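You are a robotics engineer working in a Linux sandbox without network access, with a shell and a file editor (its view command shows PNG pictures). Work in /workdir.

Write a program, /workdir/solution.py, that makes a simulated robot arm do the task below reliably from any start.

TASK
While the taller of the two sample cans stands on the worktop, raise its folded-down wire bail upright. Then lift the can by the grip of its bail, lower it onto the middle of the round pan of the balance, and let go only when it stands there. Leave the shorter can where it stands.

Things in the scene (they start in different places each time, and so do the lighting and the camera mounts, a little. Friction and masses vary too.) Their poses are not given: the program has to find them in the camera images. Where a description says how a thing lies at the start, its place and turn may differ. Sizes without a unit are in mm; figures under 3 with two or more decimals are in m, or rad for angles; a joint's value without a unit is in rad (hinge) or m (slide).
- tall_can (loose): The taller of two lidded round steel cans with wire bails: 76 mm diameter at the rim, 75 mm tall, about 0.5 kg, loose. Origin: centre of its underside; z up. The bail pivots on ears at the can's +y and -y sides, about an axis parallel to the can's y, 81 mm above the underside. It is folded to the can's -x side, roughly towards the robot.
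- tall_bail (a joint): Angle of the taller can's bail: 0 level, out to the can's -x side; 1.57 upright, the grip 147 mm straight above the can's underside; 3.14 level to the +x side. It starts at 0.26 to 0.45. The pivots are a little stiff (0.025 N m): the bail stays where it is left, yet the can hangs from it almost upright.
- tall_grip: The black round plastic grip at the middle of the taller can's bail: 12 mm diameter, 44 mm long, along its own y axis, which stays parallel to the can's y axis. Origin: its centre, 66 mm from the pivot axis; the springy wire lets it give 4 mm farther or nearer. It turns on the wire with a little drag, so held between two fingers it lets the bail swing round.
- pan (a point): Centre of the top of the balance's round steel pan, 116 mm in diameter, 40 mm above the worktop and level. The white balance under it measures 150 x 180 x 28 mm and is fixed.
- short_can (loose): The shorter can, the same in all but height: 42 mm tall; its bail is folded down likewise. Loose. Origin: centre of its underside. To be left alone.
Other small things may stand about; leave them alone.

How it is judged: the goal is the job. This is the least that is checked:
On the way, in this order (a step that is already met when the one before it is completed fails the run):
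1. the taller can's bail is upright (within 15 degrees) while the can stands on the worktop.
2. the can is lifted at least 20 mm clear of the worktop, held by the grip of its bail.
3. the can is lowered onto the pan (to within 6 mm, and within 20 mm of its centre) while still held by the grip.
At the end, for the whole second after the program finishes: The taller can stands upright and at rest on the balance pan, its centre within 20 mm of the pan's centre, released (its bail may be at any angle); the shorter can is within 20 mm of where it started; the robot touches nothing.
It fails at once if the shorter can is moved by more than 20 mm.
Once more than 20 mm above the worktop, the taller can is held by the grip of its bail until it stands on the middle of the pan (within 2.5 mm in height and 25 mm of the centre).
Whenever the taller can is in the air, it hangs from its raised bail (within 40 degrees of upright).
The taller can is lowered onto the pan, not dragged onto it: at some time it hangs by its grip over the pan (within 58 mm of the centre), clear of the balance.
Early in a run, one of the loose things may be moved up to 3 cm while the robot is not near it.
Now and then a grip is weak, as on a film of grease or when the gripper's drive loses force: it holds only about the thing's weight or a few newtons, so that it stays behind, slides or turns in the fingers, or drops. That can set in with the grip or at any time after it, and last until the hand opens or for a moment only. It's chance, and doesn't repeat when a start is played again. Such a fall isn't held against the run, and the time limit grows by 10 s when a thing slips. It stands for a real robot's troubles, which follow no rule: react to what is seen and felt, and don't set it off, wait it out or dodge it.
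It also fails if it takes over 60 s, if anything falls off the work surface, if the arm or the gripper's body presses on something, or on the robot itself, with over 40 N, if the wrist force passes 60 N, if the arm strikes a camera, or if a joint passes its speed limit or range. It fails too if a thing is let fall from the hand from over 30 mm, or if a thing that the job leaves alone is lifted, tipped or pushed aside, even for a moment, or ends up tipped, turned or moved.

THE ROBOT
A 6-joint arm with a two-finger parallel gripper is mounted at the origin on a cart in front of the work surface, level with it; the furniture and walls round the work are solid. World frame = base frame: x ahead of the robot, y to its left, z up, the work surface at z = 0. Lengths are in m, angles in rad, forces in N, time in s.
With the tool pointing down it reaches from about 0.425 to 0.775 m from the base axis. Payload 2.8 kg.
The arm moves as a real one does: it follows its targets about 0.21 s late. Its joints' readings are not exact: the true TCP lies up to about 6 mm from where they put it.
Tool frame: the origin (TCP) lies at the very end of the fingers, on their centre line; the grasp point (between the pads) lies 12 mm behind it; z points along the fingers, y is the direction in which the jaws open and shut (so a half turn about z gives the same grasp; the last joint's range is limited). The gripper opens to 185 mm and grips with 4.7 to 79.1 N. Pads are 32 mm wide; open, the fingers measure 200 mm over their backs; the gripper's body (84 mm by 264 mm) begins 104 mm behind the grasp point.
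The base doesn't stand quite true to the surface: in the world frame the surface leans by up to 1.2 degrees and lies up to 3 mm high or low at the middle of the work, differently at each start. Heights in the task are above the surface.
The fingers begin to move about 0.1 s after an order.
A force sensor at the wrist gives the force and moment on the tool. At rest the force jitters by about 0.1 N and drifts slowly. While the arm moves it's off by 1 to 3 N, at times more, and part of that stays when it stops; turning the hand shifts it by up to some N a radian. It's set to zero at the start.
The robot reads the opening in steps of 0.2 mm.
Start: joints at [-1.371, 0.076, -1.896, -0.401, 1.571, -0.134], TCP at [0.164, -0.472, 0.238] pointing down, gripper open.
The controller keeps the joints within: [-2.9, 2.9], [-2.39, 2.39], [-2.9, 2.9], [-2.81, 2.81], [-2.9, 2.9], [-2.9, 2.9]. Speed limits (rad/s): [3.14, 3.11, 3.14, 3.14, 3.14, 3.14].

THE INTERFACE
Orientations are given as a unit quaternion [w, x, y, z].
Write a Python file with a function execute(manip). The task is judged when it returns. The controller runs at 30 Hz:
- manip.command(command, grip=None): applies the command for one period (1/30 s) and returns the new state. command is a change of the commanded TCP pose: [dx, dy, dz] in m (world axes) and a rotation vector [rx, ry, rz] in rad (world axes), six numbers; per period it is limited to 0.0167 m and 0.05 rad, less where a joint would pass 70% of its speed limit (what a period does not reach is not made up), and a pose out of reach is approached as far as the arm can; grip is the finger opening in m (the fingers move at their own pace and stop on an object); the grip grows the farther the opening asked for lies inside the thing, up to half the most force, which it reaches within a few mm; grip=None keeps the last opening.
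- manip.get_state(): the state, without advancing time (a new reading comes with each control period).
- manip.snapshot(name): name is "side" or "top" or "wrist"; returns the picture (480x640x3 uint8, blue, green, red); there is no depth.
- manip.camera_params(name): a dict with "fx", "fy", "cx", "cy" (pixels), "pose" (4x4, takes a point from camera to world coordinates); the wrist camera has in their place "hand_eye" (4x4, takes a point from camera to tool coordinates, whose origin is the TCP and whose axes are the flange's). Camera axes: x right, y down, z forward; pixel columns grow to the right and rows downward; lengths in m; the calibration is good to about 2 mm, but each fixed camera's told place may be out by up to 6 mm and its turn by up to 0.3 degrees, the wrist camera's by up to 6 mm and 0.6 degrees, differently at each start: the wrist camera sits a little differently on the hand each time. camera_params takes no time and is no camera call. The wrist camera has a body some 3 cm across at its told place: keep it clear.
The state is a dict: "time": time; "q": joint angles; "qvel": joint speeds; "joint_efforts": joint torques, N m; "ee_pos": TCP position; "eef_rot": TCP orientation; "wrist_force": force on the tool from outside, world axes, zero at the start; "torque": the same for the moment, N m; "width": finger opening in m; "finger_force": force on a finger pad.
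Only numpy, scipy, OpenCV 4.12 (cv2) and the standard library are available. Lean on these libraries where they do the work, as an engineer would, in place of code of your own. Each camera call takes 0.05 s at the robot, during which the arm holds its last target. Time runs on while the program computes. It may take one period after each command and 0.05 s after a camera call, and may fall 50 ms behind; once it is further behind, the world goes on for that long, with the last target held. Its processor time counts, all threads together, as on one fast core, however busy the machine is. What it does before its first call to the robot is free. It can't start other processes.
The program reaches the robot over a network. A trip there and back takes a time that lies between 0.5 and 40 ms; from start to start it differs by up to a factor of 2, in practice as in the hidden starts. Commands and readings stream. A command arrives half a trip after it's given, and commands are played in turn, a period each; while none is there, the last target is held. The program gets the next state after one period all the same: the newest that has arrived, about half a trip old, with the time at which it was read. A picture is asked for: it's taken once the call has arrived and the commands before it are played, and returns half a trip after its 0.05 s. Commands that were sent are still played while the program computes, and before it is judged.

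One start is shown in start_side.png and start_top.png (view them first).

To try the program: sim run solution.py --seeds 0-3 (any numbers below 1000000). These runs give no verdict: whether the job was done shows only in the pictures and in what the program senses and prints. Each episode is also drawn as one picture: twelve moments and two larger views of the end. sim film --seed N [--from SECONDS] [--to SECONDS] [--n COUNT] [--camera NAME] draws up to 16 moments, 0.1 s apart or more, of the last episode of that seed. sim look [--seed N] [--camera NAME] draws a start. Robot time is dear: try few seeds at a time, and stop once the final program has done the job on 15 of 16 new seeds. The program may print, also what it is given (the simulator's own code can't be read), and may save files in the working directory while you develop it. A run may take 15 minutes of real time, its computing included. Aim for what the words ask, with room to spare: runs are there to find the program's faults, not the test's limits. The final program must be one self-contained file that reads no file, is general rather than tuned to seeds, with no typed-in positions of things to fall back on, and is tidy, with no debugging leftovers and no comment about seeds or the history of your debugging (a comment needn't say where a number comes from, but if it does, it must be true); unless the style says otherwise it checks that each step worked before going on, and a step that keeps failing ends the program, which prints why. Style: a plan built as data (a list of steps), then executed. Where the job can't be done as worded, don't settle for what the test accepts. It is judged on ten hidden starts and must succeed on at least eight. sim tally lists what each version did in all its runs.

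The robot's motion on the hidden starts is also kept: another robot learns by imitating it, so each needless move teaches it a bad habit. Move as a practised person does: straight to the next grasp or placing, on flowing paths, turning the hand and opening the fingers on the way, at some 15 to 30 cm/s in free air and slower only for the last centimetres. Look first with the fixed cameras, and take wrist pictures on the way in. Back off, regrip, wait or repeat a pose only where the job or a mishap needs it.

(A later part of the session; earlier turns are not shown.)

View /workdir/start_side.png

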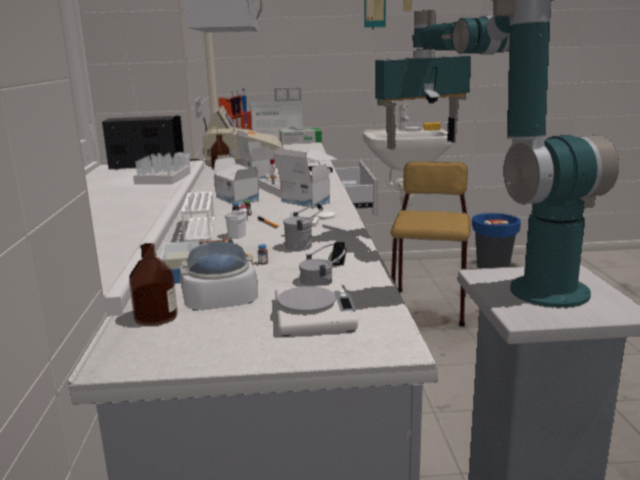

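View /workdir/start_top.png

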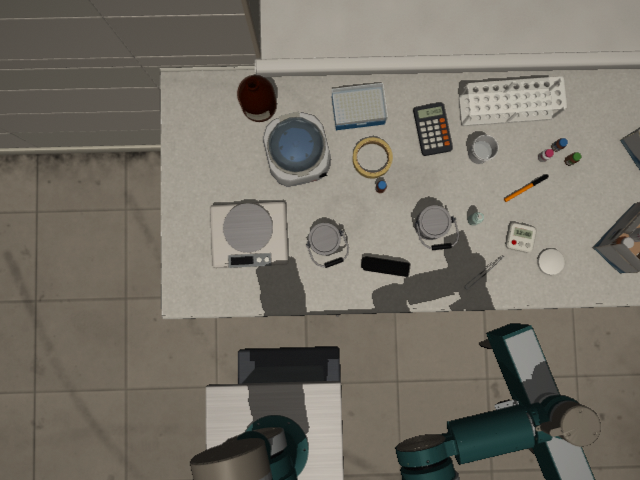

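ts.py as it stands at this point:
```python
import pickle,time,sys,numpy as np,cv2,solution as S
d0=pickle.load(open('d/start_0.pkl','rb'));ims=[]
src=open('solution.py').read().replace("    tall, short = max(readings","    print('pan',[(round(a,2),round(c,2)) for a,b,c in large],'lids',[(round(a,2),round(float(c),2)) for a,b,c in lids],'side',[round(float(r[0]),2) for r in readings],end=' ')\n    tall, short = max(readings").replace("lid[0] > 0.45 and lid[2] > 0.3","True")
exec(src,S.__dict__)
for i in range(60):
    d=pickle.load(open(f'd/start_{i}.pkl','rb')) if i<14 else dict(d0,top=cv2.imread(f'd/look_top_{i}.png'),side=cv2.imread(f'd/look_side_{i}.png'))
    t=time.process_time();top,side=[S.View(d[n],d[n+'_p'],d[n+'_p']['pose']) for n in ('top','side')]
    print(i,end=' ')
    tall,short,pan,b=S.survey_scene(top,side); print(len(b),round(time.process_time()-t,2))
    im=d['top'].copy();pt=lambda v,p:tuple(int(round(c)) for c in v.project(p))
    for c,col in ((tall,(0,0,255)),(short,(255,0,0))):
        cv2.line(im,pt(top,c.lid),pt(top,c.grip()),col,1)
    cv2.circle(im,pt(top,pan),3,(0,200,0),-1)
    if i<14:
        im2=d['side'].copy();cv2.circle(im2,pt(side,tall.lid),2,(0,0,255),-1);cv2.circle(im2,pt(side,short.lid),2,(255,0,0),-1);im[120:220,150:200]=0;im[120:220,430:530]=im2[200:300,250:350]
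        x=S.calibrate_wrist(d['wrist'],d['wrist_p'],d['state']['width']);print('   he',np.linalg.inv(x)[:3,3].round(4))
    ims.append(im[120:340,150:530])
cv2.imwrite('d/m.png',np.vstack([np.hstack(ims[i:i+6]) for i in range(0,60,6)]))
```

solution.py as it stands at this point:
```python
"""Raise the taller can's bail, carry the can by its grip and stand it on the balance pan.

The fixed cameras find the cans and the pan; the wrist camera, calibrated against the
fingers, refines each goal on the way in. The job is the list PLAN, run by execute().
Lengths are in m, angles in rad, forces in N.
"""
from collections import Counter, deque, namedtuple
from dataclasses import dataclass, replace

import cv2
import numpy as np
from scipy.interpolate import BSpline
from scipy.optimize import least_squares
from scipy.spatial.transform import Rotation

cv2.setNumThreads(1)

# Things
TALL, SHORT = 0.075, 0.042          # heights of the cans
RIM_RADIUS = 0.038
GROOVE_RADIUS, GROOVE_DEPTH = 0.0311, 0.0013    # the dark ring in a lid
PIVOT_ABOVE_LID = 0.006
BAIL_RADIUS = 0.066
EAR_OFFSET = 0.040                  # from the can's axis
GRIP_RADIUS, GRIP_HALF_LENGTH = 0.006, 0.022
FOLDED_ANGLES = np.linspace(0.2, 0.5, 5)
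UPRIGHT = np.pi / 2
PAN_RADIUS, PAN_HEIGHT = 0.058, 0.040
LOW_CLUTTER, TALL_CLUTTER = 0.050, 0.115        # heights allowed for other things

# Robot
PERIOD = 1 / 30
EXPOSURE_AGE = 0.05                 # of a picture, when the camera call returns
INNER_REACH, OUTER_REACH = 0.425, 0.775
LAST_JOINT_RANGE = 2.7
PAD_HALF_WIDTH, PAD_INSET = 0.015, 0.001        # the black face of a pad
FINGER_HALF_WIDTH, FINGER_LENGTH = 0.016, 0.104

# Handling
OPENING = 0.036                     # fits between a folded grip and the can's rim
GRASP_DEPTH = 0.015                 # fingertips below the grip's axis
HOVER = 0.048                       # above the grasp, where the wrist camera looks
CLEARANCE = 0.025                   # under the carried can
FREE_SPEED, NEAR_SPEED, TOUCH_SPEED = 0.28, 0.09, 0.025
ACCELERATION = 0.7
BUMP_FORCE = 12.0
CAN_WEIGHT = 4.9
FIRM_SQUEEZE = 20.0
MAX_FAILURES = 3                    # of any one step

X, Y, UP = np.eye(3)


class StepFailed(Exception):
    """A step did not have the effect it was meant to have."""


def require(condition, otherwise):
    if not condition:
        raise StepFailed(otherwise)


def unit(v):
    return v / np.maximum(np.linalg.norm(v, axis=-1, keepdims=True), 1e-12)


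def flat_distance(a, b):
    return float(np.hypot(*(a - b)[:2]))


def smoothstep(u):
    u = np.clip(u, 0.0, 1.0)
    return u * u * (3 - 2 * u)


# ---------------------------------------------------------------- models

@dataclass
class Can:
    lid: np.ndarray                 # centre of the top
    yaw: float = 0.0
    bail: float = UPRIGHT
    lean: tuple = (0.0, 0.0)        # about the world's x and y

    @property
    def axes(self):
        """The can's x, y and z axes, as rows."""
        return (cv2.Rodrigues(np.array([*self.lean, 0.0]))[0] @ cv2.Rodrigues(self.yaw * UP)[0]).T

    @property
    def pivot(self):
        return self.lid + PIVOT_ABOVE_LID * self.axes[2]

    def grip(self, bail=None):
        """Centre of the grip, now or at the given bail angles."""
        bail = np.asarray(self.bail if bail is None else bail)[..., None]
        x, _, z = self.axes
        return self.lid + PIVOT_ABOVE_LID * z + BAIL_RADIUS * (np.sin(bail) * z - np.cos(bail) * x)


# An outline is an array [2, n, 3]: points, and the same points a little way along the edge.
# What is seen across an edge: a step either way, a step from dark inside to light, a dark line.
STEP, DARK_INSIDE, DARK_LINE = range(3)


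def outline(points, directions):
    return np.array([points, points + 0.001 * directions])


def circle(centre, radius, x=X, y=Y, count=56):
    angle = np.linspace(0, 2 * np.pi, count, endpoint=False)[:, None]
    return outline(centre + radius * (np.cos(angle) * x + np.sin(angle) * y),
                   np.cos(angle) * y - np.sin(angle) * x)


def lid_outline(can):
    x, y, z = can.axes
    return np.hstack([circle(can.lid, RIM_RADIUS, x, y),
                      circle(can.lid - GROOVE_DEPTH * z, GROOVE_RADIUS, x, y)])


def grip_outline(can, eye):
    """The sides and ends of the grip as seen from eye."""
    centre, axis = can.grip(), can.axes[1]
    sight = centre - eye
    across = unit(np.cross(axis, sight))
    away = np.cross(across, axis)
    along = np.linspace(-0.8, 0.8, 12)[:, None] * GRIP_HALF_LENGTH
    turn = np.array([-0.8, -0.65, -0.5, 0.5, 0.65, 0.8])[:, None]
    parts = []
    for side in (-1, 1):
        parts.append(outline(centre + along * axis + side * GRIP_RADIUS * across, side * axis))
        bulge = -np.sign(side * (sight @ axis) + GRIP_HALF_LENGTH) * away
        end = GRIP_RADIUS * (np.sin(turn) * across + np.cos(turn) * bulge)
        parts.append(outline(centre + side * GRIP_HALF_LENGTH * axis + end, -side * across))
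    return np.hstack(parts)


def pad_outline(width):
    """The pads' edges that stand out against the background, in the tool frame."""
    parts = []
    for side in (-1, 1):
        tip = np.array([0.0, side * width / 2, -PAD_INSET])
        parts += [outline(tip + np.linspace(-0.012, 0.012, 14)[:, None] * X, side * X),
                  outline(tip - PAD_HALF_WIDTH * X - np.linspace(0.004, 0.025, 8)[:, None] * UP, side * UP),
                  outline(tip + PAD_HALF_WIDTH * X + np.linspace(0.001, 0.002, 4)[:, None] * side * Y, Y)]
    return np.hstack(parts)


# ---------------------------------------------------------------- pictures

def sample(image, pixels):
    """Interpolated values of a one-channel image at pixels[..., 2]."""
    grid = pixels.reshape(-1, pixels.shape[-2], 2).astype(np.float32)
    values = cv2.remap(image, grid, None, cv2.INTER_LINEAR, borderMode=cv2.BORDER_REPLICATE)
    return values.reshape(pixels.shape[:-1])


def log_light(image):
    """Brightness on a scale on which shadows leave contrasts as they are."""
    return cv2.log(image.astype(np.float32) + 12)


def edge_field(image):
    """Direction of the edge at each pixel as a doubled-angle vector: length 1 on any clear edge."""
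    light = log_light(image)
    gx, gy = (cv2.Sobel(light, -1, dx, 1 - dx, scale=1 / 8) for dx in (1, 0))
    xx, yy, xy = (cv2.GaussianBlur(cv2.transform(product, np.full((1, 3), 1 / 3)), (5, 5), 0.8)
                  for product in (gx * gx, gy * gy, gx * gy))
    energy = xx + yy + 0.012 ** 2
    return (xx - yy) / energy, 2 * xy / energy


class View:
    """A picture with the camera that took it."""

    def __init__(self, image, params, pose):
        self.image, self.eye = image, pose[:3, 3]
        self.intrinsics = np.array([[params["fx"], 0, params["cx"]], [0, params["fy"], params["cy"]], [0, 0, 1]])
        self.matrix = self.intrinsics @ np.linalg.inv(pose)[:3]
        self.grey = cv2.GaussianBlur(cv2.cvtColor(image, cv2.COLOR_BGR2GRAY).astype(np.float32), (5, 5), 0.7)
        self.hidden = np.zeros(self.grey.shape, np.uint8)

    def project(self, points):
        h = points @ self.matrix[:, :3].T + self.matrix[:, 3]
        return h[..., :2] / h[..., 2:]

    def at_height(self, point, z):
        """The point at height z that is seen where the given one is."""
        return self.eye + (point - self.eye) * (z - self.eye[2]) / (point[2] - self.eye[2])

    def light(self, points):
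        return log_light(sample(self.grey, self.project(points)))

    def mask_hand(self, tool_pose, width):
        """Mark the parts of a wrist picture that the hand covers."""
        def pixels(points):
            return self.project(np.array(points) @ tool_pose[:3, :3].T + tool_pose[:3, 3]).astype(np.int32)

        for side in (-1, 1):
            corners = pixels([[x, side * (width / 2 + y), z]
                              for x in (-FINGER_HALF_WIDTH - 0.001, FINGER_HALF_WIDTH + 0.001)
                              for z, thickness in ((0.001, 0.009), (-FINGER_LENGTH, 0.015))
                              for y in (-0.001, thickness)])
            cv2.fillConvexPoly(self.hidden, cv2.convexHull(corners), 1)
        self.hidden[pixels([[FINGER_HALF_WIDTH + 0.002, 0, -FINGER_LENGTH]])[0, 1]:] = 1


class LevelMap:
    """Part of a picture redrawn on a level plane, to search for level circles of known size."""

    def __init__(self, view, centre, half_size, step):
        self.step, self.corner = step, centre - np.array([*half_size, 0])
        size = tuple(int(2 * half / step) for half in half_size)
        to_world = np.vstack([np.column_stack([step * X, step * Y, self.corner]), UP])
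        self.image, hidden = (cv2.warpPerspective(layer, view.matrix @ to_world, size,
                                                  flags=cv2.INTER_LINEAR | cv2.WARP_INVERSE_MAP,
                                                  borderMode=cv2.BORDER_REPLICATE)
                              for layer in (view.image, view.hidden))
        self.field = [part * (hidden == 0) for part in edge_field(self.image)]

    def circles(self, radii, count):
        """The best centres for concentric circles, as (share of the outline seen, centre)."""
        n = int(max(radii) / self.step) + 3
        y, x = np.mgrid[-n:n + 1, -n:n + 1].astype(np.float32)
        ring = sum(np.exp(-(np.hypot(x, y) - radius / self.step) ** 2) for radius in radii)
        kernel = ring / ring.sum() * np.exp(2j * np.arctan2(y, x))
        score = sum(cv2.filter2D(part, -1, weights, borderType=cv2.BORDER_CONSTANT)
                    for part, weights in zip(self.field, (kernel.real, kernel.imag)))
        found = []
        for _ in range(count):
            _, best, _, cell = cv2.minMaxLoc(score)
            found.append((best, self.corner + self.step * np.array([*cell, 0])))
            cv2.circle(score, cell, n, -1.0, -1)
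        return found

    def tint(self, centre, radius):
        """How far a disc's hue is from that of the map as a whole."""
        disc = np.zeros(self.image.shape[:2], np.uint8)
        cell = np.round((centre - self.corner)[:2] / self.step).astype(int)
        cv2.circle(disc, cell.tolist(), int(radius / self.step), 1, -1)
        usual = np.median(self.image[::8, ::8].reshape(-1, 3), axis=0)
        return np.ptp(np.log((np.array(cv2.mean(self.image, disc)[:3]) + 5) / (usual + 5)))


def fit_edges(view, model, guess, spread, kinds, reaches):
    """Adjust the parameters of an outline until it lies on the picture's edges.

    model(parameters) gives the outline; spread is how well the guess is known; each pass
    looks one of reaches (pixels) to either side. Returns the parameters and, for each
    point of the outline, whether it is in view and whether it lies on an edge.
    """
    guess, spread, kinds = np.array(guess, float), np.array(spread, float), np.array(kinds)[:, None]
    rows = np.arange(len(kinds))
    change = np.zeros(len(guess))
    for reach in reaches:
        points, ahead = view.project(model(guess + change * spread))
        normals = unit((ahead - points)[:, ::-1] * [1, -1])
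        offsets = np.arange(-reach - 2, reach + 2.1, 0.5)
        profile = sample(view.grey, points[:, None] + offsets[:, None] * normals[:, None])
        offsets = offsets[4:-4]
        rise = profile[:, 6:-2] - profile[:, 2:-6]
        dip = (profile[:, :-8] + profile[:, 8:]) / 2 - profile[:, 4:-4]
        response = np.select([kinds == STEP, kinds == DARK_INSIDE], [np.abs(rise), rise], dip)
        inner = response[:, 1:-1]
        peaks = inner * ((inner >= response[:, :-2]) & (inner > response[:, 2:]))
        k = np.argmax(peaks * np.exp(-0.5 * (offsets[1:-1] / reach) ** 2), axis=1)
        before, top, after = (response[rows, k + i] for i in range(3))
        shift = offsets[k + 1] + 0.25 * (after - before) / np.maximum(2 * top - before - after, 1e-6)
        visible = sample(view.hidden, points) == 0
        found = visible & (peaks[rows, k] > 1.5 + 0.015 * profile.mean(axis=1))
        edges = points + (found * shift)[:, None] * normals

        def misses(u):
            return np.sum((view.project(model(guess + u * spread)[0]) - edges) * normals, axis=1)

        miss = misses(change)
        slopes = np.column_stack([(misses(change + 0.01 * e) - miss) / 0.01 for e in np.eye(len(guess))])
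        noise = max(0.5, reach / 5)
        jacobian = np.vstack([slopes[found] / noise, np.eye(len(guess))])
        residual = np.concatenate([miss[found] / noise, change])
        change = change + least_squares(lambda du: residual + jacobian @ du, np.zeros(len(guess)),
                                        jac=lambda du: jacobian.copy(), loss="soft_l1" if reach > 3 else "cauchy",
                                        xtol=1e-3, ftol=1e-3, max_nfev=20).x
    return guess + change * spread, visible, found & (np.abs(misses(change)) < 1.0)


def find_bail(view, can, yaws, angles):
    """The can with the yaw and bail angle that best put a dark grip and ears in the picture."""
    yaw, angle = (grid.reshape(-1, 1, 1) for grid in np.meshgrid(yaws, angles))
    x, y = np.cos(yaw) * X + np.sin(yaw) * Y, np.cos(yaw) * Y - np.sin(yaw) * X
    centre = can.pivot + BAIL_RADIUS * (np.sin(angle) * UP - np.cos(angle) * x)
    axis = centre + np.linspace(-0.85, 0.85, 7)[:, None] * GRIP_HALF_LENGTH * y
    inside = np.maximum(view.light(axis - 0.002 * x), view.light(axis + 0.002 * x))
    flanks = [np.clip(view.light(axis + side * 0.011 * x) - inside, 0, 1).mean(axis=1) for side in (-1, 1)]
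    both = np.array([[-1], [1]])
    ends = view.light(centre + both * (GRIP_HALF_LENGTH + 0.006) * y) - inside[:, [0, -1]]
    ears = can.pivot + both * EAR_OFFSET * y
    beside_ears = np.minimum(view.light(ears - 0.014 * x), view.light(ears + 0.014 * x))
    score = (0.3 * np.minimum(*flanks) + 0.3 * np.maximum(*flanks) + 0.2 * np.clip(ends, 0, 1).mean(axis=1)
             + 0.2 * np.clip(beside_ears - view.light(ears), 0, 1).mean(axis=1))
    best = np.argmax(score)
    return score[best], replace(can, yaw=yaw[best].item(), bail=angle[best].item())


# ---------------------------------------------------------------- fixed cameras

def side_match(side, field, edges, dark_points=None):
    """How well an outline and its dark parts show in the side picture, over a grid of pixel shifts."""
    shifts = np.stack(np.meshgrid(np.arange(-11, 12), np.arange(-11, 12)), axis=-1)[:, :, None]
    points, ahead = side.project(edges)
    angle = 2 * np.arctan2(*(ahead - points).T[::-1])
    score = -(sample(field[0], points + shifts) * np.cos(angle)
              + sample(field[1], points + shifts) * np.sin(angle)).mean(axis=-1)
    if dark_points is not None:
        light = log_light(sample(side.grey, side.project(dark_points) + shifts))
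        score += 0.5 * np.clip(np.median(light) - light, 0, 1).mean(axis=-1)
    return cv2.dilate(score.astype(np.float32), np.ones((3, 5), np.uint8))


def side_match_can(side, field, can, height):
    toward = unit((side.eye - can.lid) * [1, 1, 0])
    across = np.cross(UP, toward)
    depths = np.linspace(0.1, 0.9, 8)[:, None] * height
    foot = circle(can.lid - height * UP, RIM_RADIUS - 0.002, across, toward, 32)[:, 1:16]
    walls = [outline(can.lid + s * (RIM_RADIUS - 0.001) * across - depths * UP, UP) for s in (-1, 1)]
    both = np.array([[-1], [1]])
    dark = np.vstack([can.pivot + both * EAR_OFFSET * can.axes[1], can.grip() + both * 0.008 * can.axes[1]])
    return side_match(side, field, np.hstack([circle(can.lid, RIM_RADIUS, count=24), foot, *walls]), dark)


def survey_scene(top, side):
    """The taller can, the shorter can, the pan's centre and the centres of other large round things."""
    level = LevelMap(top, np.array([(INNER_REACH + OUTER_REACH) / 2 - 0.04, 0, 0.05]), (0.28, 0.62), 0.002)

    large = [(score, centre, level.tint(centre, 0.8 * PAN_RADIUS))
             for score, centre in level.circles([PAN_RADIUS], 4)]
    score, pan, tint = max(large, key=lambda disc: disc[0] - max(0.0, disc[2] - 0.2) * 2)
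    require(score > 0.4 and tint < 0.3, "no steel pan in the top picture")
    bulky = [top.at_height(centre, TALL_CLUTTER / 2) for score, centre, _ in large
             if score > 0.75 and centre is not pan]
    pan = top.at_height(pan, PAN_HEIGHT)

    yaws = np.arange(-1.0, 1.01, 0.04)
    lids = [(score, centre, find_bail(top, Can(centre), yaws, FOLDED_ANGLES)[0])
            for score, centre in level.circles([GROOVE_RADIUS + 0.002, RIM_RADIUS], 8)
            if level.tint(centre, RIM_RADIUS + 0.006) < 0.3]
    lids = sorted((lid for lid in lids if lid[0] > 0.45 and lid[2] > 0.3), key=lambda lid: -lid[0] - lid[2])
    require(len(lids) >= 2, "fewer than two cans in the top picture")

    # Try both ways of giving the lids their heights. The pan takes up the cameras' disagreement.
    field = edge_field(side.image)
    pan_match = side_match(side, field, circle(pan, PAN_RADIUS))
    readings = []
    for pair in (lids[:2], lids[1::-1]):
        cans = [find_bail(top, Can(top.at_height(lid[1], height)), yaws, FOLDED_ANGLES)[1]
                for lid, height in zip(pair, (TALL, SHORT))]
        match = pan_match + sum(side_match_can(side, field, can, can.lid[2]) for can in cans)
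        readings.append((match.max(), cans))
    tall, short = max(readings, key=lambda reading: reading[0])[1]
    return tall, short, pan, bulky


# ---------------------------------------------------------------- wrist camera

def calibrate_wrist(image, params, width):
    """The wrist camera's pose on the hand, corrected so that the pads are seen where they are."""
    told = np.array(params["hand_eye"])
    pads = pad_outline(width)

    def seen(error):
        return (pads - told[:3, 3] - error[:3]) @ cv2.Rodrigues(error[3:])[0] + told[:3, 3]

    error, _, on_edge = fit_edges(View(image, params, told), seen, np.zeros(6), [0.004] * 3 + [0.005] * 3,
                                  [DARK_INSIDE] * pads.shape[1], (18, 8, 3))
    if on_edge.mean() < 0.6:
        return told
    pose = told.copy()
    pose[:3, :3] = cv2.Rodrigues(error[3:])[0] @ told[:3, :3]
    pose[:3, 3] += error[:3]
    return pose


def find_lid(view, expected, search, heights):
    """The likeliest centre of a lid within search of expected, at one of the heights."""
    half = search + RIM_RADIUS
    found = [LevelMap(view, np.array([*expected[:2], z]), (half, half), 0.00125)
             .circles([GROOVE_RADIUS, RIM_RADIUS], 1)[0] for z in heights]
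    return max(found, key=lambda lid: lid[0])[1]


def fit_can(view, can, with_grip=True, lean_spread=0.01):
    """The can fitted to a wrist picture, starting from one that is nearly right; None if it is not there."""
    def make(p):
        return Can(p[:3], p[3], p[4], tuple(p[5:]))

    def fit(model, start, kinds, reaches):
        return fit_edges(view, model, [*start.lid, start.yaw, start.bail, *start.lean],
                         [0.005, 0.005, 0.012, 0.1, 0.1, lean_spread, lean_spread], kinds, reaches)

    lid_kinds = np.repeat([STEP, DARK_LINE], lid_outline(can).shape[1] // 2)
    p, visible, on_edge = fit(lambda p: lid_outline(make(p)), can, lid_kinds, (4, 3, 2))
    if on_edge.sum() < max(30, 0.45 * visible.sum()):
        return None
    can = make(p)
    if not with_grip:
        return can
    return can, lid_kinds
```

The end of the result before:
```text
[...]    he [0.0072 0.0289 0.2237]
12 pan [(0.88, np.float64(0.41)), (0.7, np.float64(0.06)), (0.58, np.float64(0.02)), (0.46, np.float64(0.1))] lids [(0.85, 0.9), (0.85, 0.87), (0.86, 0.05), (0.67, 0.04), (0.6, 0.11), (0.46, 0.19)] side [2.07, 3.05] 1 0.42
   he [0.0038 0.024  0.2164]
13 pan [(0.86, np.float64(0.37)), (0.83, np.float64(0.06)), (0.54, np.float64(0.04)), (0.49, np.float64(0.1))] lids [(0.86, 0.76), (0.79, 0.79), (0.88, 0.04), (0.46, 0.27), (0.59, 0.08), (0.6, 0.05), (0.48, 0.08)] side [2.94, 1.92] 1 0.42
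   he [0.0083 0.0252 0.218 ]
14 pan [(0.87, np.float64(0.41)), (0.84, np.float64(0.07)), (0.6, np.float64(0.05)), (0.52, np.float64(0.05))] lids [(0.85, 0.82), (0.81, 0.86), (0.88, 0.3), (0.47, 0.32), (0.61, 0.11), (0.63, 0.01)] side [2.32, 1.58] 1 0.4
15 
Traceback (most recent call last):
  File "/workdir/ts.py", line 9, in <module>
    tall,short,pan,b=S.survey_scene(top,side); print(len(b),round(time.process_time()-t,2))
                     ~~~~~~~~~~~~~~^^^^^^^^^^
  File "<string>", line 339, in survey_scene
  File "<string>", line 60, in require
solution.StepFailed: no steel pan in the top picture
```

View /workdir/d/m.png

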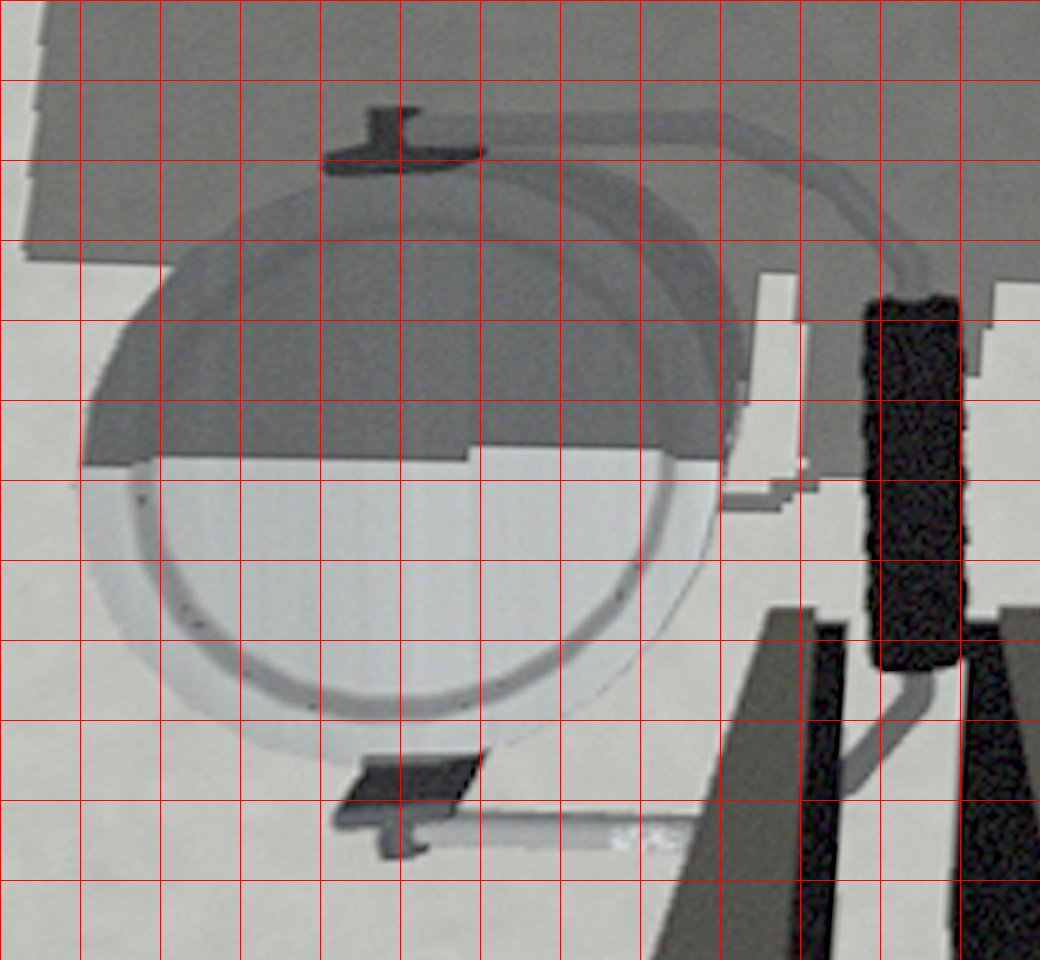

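```bash
cd /workdir; python3 - <<'E'
s=open('solution.py').read()
a=s.index('    def tint(');b=s.index('def fit_edges')
s=s[:a]+'''    def tint(self, centre, radius):
        """How far the hue along a circle is from that of the map as a whole."""
        ring = np.zeros(self.image.shape[:2], np.uint8)
        cell = np.round((centre - self.corner)[:2] / self.step).astype(int)
        cv2.circle(ring, cell.tolist(), int(radius / self.step), 1, 2)
        usual = np.median(self.image[::8, ::8].reshape(-1, 3), axis=0)
        return np.ptp(np.log((np.array(cv2.mean(self.image, ring)[:3]) + 5) / (usual + 5)))


'''+s[b:]
a=s.index('    large = [');b=s.index('    # Try both ways')
s=s[:a]+'''    large = level.circles([PAN_RADIUS], 6)
    pans = [(score + display_match(top, centre), centre) for score, centre in large
            if level.tint(centre, PAN_RADIUS / 2) < STEEL_TINT]
    score, pan = max(pans, key=lambda found: found[0], default=(0, None))
    require(score > 0.9, "no balance in the top picture")
    bulky = [top.at_height(centre, TALL_CLUTTER / 2) for score, centre in large
             if score > 0.75 and centre is not pan]
    pan = top.at_height(pan, PAN_HEIGHT)

    yaws = np.arange(-1.0, 1.01, 0.04)
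    lids = [(score + find_bail(top, Can(centre), yaws, FOLDED_ANGLES)[0], centre)
            for score, centre in level.circles([GROOVE_RADIUS + 0.002, RIM_RADIUS], 8)
            if level.tint(centre, RIM_RADIUS) < STEEL_TINT]
    lids.sort(key=lambda found: -found[0])
    require(len(lids) >= 2 and lids[1][0] > 0.9, "fewer than two cans in the top picture")

'''+s[b:]
s=s.replace('''def side_match(side''','''def display_match(top, pan):
    """How clearly the balance's dark display shows between a supposed pan and the robot."""
    yaw = np.arange(-0.8, 0.81, 0.05)[:, None, None]
    x, y = np.cos(yaw) * X + np.sin(yaw) * Y, np.cos(yaw) * Y - np.sin(yaw) * X
    line = pan + DISPLAY_CENTRE[0] * x + (DISPLAY_CENTRE[1] + np.linspace(-0.018, 0.018, 7)[:, None]) * y
    inside = np.maximum(top.light(line - 0.003 * x), top.light(line + 0.003 * x))
    return np.clip(top.light(line + 0.030 * x) - inside, 0, 0.8).mean(axis=1).max()


def side_match(side''',1)
s=s.replace('''LOW_CLUTTER,''','''DISPLAY_CENTRE = (-0.075, 0.019)     # from the pan's centre, in the balance's own axes
STEEL_TINT = 0.3                    # the most that bare steel differs in hue from the worktop
LOW_CLUTTER,''',1)
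s=s.replace("0.012 ** 2","0.009 ** 2")
open('solution.py','w').write(s)
s=open('ts.py').read()
s=s.replace("[(round(a,2),round(c,2)) for a,b,c in large]","[round(float(a),2) for a,b in pans],[round(float(level.tint(c,.029)),2) for c in (pan,*bulky)]").replace("[(round(a,2),round(float(c),2)) for a,b,c in lids]","[(round(float(a),2),round(float(level.tint(b,.038)),2)) for a,b in lids[:4]]").replace(";print('   he',np.linalg.inv(x)[:3,3].round(4))","")
open('ts.py','w').write(s)
E
python3 ts.py
```

View /workdir/d/m.png

```text
0 pan [1.59, 0.61, 0.85, 0.43] [0.07, 0.47] lids [(1.71, 0.06), (1.62, 0.04), (0.78, 0.03), (0.73, 0.01)] side [3.09, 1.91] 1 0.44
1 pan [1.65, 0.72, 0.55, 0.9] [0.11, 0.51] lids [(1.67, 0.06), (1.65, 0.08), (0.8, 0.02), (0.73, 0.29)] side [1.72, 2.63] 1 0.43
2 pan [1.62, 0.88, 0.65, 0.55, 0.62] [0.02, 0.45] lids [(1.68, 0.0), (1.62, 0.01), (0.78, 0.06), (0.7, 0.03)] side [2.68, 1.61] 1 0.42
3 pan [1.62, 0.65, 0.81, 0.62, 0.41] [0.07, 0.46] lids [(1.64, 0.05), (1.61, 0.04), (0.79, 0.03), (0.68, 0.0)] side [2.5, 1.64] 1 0.42
4 pan [1.48, 0.61, 0.54, 0.48, 0.42] [0.06, 0.41] lids [(1.69, 0.03), (1.25, 0.02), (0.79, 0.01), (0.67, 0.01)] side [2.48, 1.57] 1 0.39
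5 pan [1.47, 0.97, 0.5, 0.89] [0.07, 0.4] lids [(1.74, 0.03), (1.66, 0.05), (0.77, 0.01), (0.7, 0.01)] side [1.63, 2.66] 1 0.33
6 pan [1.37, 0.55, 0.84, 0.46, 0.54] [0.02, 0.38] lids [(1.6, 0.02), (1.59, 0.02), (0.7, 0.01), (0.66, 0.04)] side [2.93, 1.94] 1 0.34
7 pan [1.59, 0.71, 0.54, 0.5] [0.02, 0.46] lids [(1.74, 0.01), (1.63, 0.01), (0.83, 0.06), (0.76, 0.02)] side [2.07, 2.73] 1 0.32
8 pan [1.47, 0.64, 0.49, 0.88] [0.14, 0.38] lids [(1.76, 0.06), (1.68, 0.04), (0.87, 0.29), (0.81, 0.08)] side [2.8, 1.58] 1 0.37
9 pan [1.56, 0.75, 1.34, 0.91, 0.62] [0.05, 0.42] lids [(1.69, 0.03), (1.62, 0.02), (0.79, 0.06), (0.71, 0.03)] side [2.97, 1.96] 1 0.45
10 pan [1.65, 1.45, 0.51, 0.48, 0.44] [0.11, 0.44] lids [(1.65, 0.08), (1.54, 0.06), (0.68, 0.01), (0.68, 0.01)] side [2.2, 1.38] 1 0.42
11 pan [1.6, 0.83, 0.51, 0.42, 0.68] [0.06, 0.5] lids [(1.68, 0.04), (1.61, 0.03), (0.82, 0.03), (0.71, 0.01)] side [1.94, 1.46] 1 0.47
12 pan [1.53, 0.6, 0.48, 0.68, 0.42] [0.06, 0.46] lids [(1.75, 0.02), (1.72, 0.03), (0.73, 0.0), (0.72, 0.0)] side [2.11, 3.09] 1 0.43
13 pan [1.65, 0.61, 0.59, 0.47, 0.43] [0.06, 0.42] lids [(1.63, 0.04), (1.59, 0.03), (0.73, 0.03), (0.69, 0.01)] side [2.96, 1.94] 1 0.43
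14 pan [1.65, 1.42, 0.53, 0.91] [0.07, 0.46] lids [(1.68, 0.06), (1.67, 0.04), (0.79, 0.05), (0.73, 0.02)] side [2.33, 1.6] 1 0.44
15 pan [1.42, 0.56, 0.52, 0.48, 0.42] [0.05, 0.37] lids [(1.6, 0.03), (1.56, 0.03), (0.95, 0.29), (0.83, 0.29)] side [2.54, 1.48] 1 0.43
16 pan [1.49, 0.61, 0.52, 0.79, 0.42] [0.04, 0.44] lids [(1.6, 0.03), (1.58, 0.02), (0.8, 0.01), (0.79, 0.06)] side [2.61, 1.46] 1 0.67
17 pan [1.59, 0.55, 0.55, 0.43, 0.42] [0.04, 0.4] lids [(1.6, 0.02), (1.56, 0.01), (0.77, 0.04), (0.72, 0.06)] side [2.55, 1.49] 1 0.43
18 pan [1.67, 0.64, 0.82, 0.44, 1.11] [0.08, 0.45] lids [(1.69, 0.03), (1.65, 0.05), (0.74, 0.03), (0.7, 0.03)] side [1.86, 2.91] 1 0.45
19 pan [1.65, 1.35, 0.48, 0.42, 0.42] [0.04, 0.45] lids [(1.68, 0.03), (1.57, 0.02), (0.72, 0.01), (0.68, 0.01)] side [2.41, 1.67] 1 0.37
20 pan [1.7, 0.74, 0.47, 0.4, 0.95] [0.15, 0.54] lids [(1.57, 0.1), (1.33, 0.11), (0.66, 0.03), (0.61, 0.06)] side [0.9, 1.04] 1 0.44
21 pan [1.6, 0.53, 0.66, 0.49, 0.45] [0.04, 0.39] lids [(1.54, 0.02), (1.54, 0.01), (0.84, 0.29), (0.77, 0.05)] side [2.32, 1.82] 1 0.41
22 pan [1.41, 1.06, 0.51, 0.76] [0.09, 0.43] lids [(1.65, 0.05), (1.63, 0.02), (0.76, 0.04), (0.75, 0.01)] side [2.77, 1.84] 1 0.44
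23 pan [1.61, 0.72, 0.46, 0.4, 0.4] [0.12, 0.53] lids [(1.62, 0.07), (1.55, 0.09), (1.02, 0.03), (0.76, 0.01)] side [1.53, 2.11] 1 0.52
24 pan [0.66, 1.38, 0.71, 1.05, 0.42] [0.05, 0.44] lids [(1.65, 0.04), (1.2, 0.03), (0.8, 0.03), (0.79, 0.02)] side [2.7, 1.46] 1 0.3
25 pan [1.6, 0.6, 0.77, 0.57, 0.65] [0.12, 0.49] lids [(1.35, 0.09), (1.34, 0.1), (0.72, 0.04), (0.63, 0.03)] side [1.36, 2.01] 1 0.52
26 pan [1.6, 0.52, 0.76, 1.01, 0.41] [0.09, 0.44] lids [(1.62, 0.06), (1.55, 0.04), (0.82, 0.01), (0.68, 0.01)] side [2.79, 1.94] 1 0.55
27 pan [1.62, 0.67, 0.67, 0.51, 0.46] [0.07, 0.47] lids [(1.59, 0.03), (1.52, 0.04), (0.68, 0.03), (0.64, 0.01)] side [1.34, 1.57] 1 0.36
28 pan [1.53, 0.62, 0.6, 0.84, 0.4] [0.06, 0.47] lids [(1.77, 0.03), (1.68, 0.03), (0.86, 0.01), (0.77, 0.01)] side [1.84, 1.03] 1 0.32
29 pan [1.6, 0.52, 0.88, 0.43, 0.41] [0.12, 0.49] lids [(1.69, 0.06), (1.65, 0.07), (0.79, 0.04), (0.71, 0.0)] side [1.49, 2.34] 1 0.46
30 pan [1.61, 0.61, 0.46, 0.45, 0.49] [0.07, 0.48] lids [(1.63, 0.06), (1.57, 0.06), (0.75, 0.03), (0.73, 0.02)] side [1.75, 0.88] 1 0.46
31 pan [1.5, 0.71, 0.57, 0.56, 0.41] [0.08, 0.44] lids [(1.65, 0.03), (1.64, 0.03), (0.85, 0.03), (0.81, 0.05)] side [2.63, 1.7] 1 0.44
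32 pan [1.45, 0.62, 0.47, 0.62, 0.42] [0.02, 0.46] lids [(1.67, 0.01), (1.59, 0.01), (0.74, 0.01), (0.66, 0.01)] side [1.54, 2.64] 1 0.42
33 pan [1.58, 1.14, 0.56, 0.42, 0.42] [0.02, 0.45] lids [(1.71, 0.01), (1.6, 0.01), (0.65, 0.02), (0.64, 0.02)] side [2.83, 1.94] 1 0.46
34 pan [1.54, 0.66, 0.54, 0.55, 0.39] [0.05, 0.39] lids [(1.56, 0.01), (1.56, 0.02), (0.78, 0.3), (0.77, 0.02)] side [0.71, 0.67] 1 0.35
35 pan [1.6, 0.84, 0.98, 0.48, 0.83] [0.05, 0.37] lids [(1.58, 0.01), (1.2, 0.02), (0.75, 0.02), (0.74, 0.05)] side [1.51, 2.53] 1 0.87
36 pan [1.48, 0.61, 0.54, 0.82] [0.08, 0.41] lids [(1.59, 0.04), (1.52, 0.03), (0.75, 0.02), (0.7, 0.02)] side [2.27, 1.73] 1 1.25
37 pan [1.61, 0.91, 0.5, 0.42] [0.04, 0.42] lids [(1.75, 0.0), (1.67, 0.02), (0.81, 0.05), (0.78, 0.08)] side [2.5, 1.82] 1 0.42
38 pan [1.59, 0.64, 0.66, 0.86] [0.03, 0.41] lids [(1.66, 0.01), (1.66, 0.01), (0.83, 0.01), (0.74, 0.05)] side [2.12, 3.04] 1 0.45
39 pan [1.53, 0.63, 0.48, 0.86, 0.42] [0.06, 0.44] lids [(1.73, 0.03), (1.67, 0.02), (0.83, 0.06), (0.82, 0.02)] side [1.04, 0.9] 1 0.46
40 pan [1.55, 0.63, 0.59, 0.53] [0.04, 0.43] lids [(1.66, 0.02), (1.61, 0.01), (0.74, 0.01), (0.73, 0.04)] side [3.16, 2.18] 1 0.34
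41 pan [0.86, 1.61, 0.51, 0.59, 0.44, 0.51] [0.06, 0.27] lids [(1.34, 0.04), (1.25, 0.03), (0.74, 0.13), (0.68, 0.19)] side [2.66, 1.9] 1 0.4
42 pan [1.54, 0.56, 0.72, 0.54, 0.5] [0.05, 0.39] lids [(1.59, 0.03), (1.58, 0.02), (0.84, 0.0), (0.71, 0.01)] side [2.29, 1.66] 1 0.4
43 pan [1.61, 0.64, 0.63, 0.5, 0.43] [0.03, 0.4] lids [(1.74, 0.02), (1.64, 0.03), (0.8, 0.07), (0.71, 0.07)] side [2.59, 1.58] 1 0.38
44 pan [1.56, 0.78, 0.75, 0.42, 0.42] [0.08, 0.53] lids [(1.68, 0.06), (1.58, 0.06), (0.81, 0.02), (0.74, 0.03)] side [2.0, 1.49] 1 0.66
45 pan [1.66, 0.84, 0.6, 0.41, 0.65] [0.05, 0.47] lids [(1.7, 0.01), (1.64, 0.01), (0.91, 0.04), (0.73, 0.05)] side [2.57, 1.57] 1 0.41
46 pan [1.55, 0.64, 0.63, 0.58, 0.42] [0.09, 0.47] lids [(1.65, 0.06), (1.59, 0.06), (0.78, 0.04), (0.71, 0.01)] side [1.29, 1.16] 1 0.41
47 pan [1.54, 0.65, 0.52, 0.88, 0.42] [0.07, 0.48] lids [(1.72, 0.04), (1.71, 0.05), (0.81, 0.03), (0.76, 0.0)] side [1.06, 0.98] 1 0.41
48 pan [1.58, 0.5, 0.49, 0.56, 0.44] [0.04, 0.44] lids [(1.64, 0.02), (1.39, 0.02), (0.78, 0.03), (0.66, 0.03)] side [2.79, 2.1] 1 0.39
49 pan [1.64, 0.63, 0.58, 0.84, 0.41] [0.01, 0.42] lids [(1.63, 0.0), (1.51, 0.0), (0.75, 0.01), (0.74, 0.02)] side [1.55, 1.63] 1 0.46
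50 pan [1.57, 0.7, 0.62, 0.46, 0.41] [0.03, 0.47] lids [(1.7, 0.01), (1.62, 0.0), (0.8, 0.04), (0.78, 0.01)] side [2.46, 1.35] 1 0.38
51 pan [1.54, 0.56, 0.96, 0.79, 0.5] [0.06, 0.42] lids [(1.67, 0.02), (1.66, 0.01), (0.85, 0.02), (0.81, 0.07)] side [0.88, 0.78] 1 0.3
52 pan [1.64, 0.62, 0.4, 0.43, 0.83] [0.07, 0.45] lids [(1.58, 0.01), (1.49, 0.02), (0.72, 0.05), (0.6, 0.23)] side [1.07, 1.99] 1 0.3
53 pan [1.6, 0.66, 0.54, 0.58, 0.43] [0.07, 0.48] lids [(1.68, 0.04), (1.41, 0.05), (0.84, 0.01), (0.64, 0.04)] side [1.17, 2.34] 1 0.3
54 pan [1.52, 0.64, 0.48, 0.49, 0.43] [0.07, 0.37] lids [(1.47, 0.02), (1.46, 0.03), (0.8, 0.28), (0.73, 0.01)] side [1.66, 2.51] 1 0.3
55 pan [1.54, 0.99, 0.54, 1.28, 0.66] [0.04, 0.49] lids [(1.69, 0.03), (1.67, 0.02), (0.8, 0.0), (0.75, 0.01)] side [1.35, 1.81] 1 0.3
56 pan [1.6, 0.82, 0.42, 0.42, 0.73] [0.06, 0.48] lids [(1.64, 0.03), (1.62, 0.03), (0.73, 0.01), (0.6, 0.06)] side [1.78, 2.56] 1 0.33
57 pan [1.6, 0.47, 0.48, 0.54, 0.42] [0.07, 0.46] lids [(1.72, 0.04), (1.68, 0.02), (0.77, 0.02), (0.65, 0.02)] side [2.39, 1.56] 1 0.3
58 pan [1.64, 1.46, 1.0, 0.5, 0.7] [0.08, 0.4] lids [(1.51, 0.04), (1.42, 0.03), (0.67, 0.02), (0.62, 0.01)] side [2.14, 1.65] 1 0.33
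59 pan [1.49, 0.55, 0.47, 0.44] [0.06, 0.46] lids [(1.69, 0.05), (1.64, 0.03), (0.77, 0.16), (0.75, 0.0)] side [3.04, 1.76] 1 0.41
```

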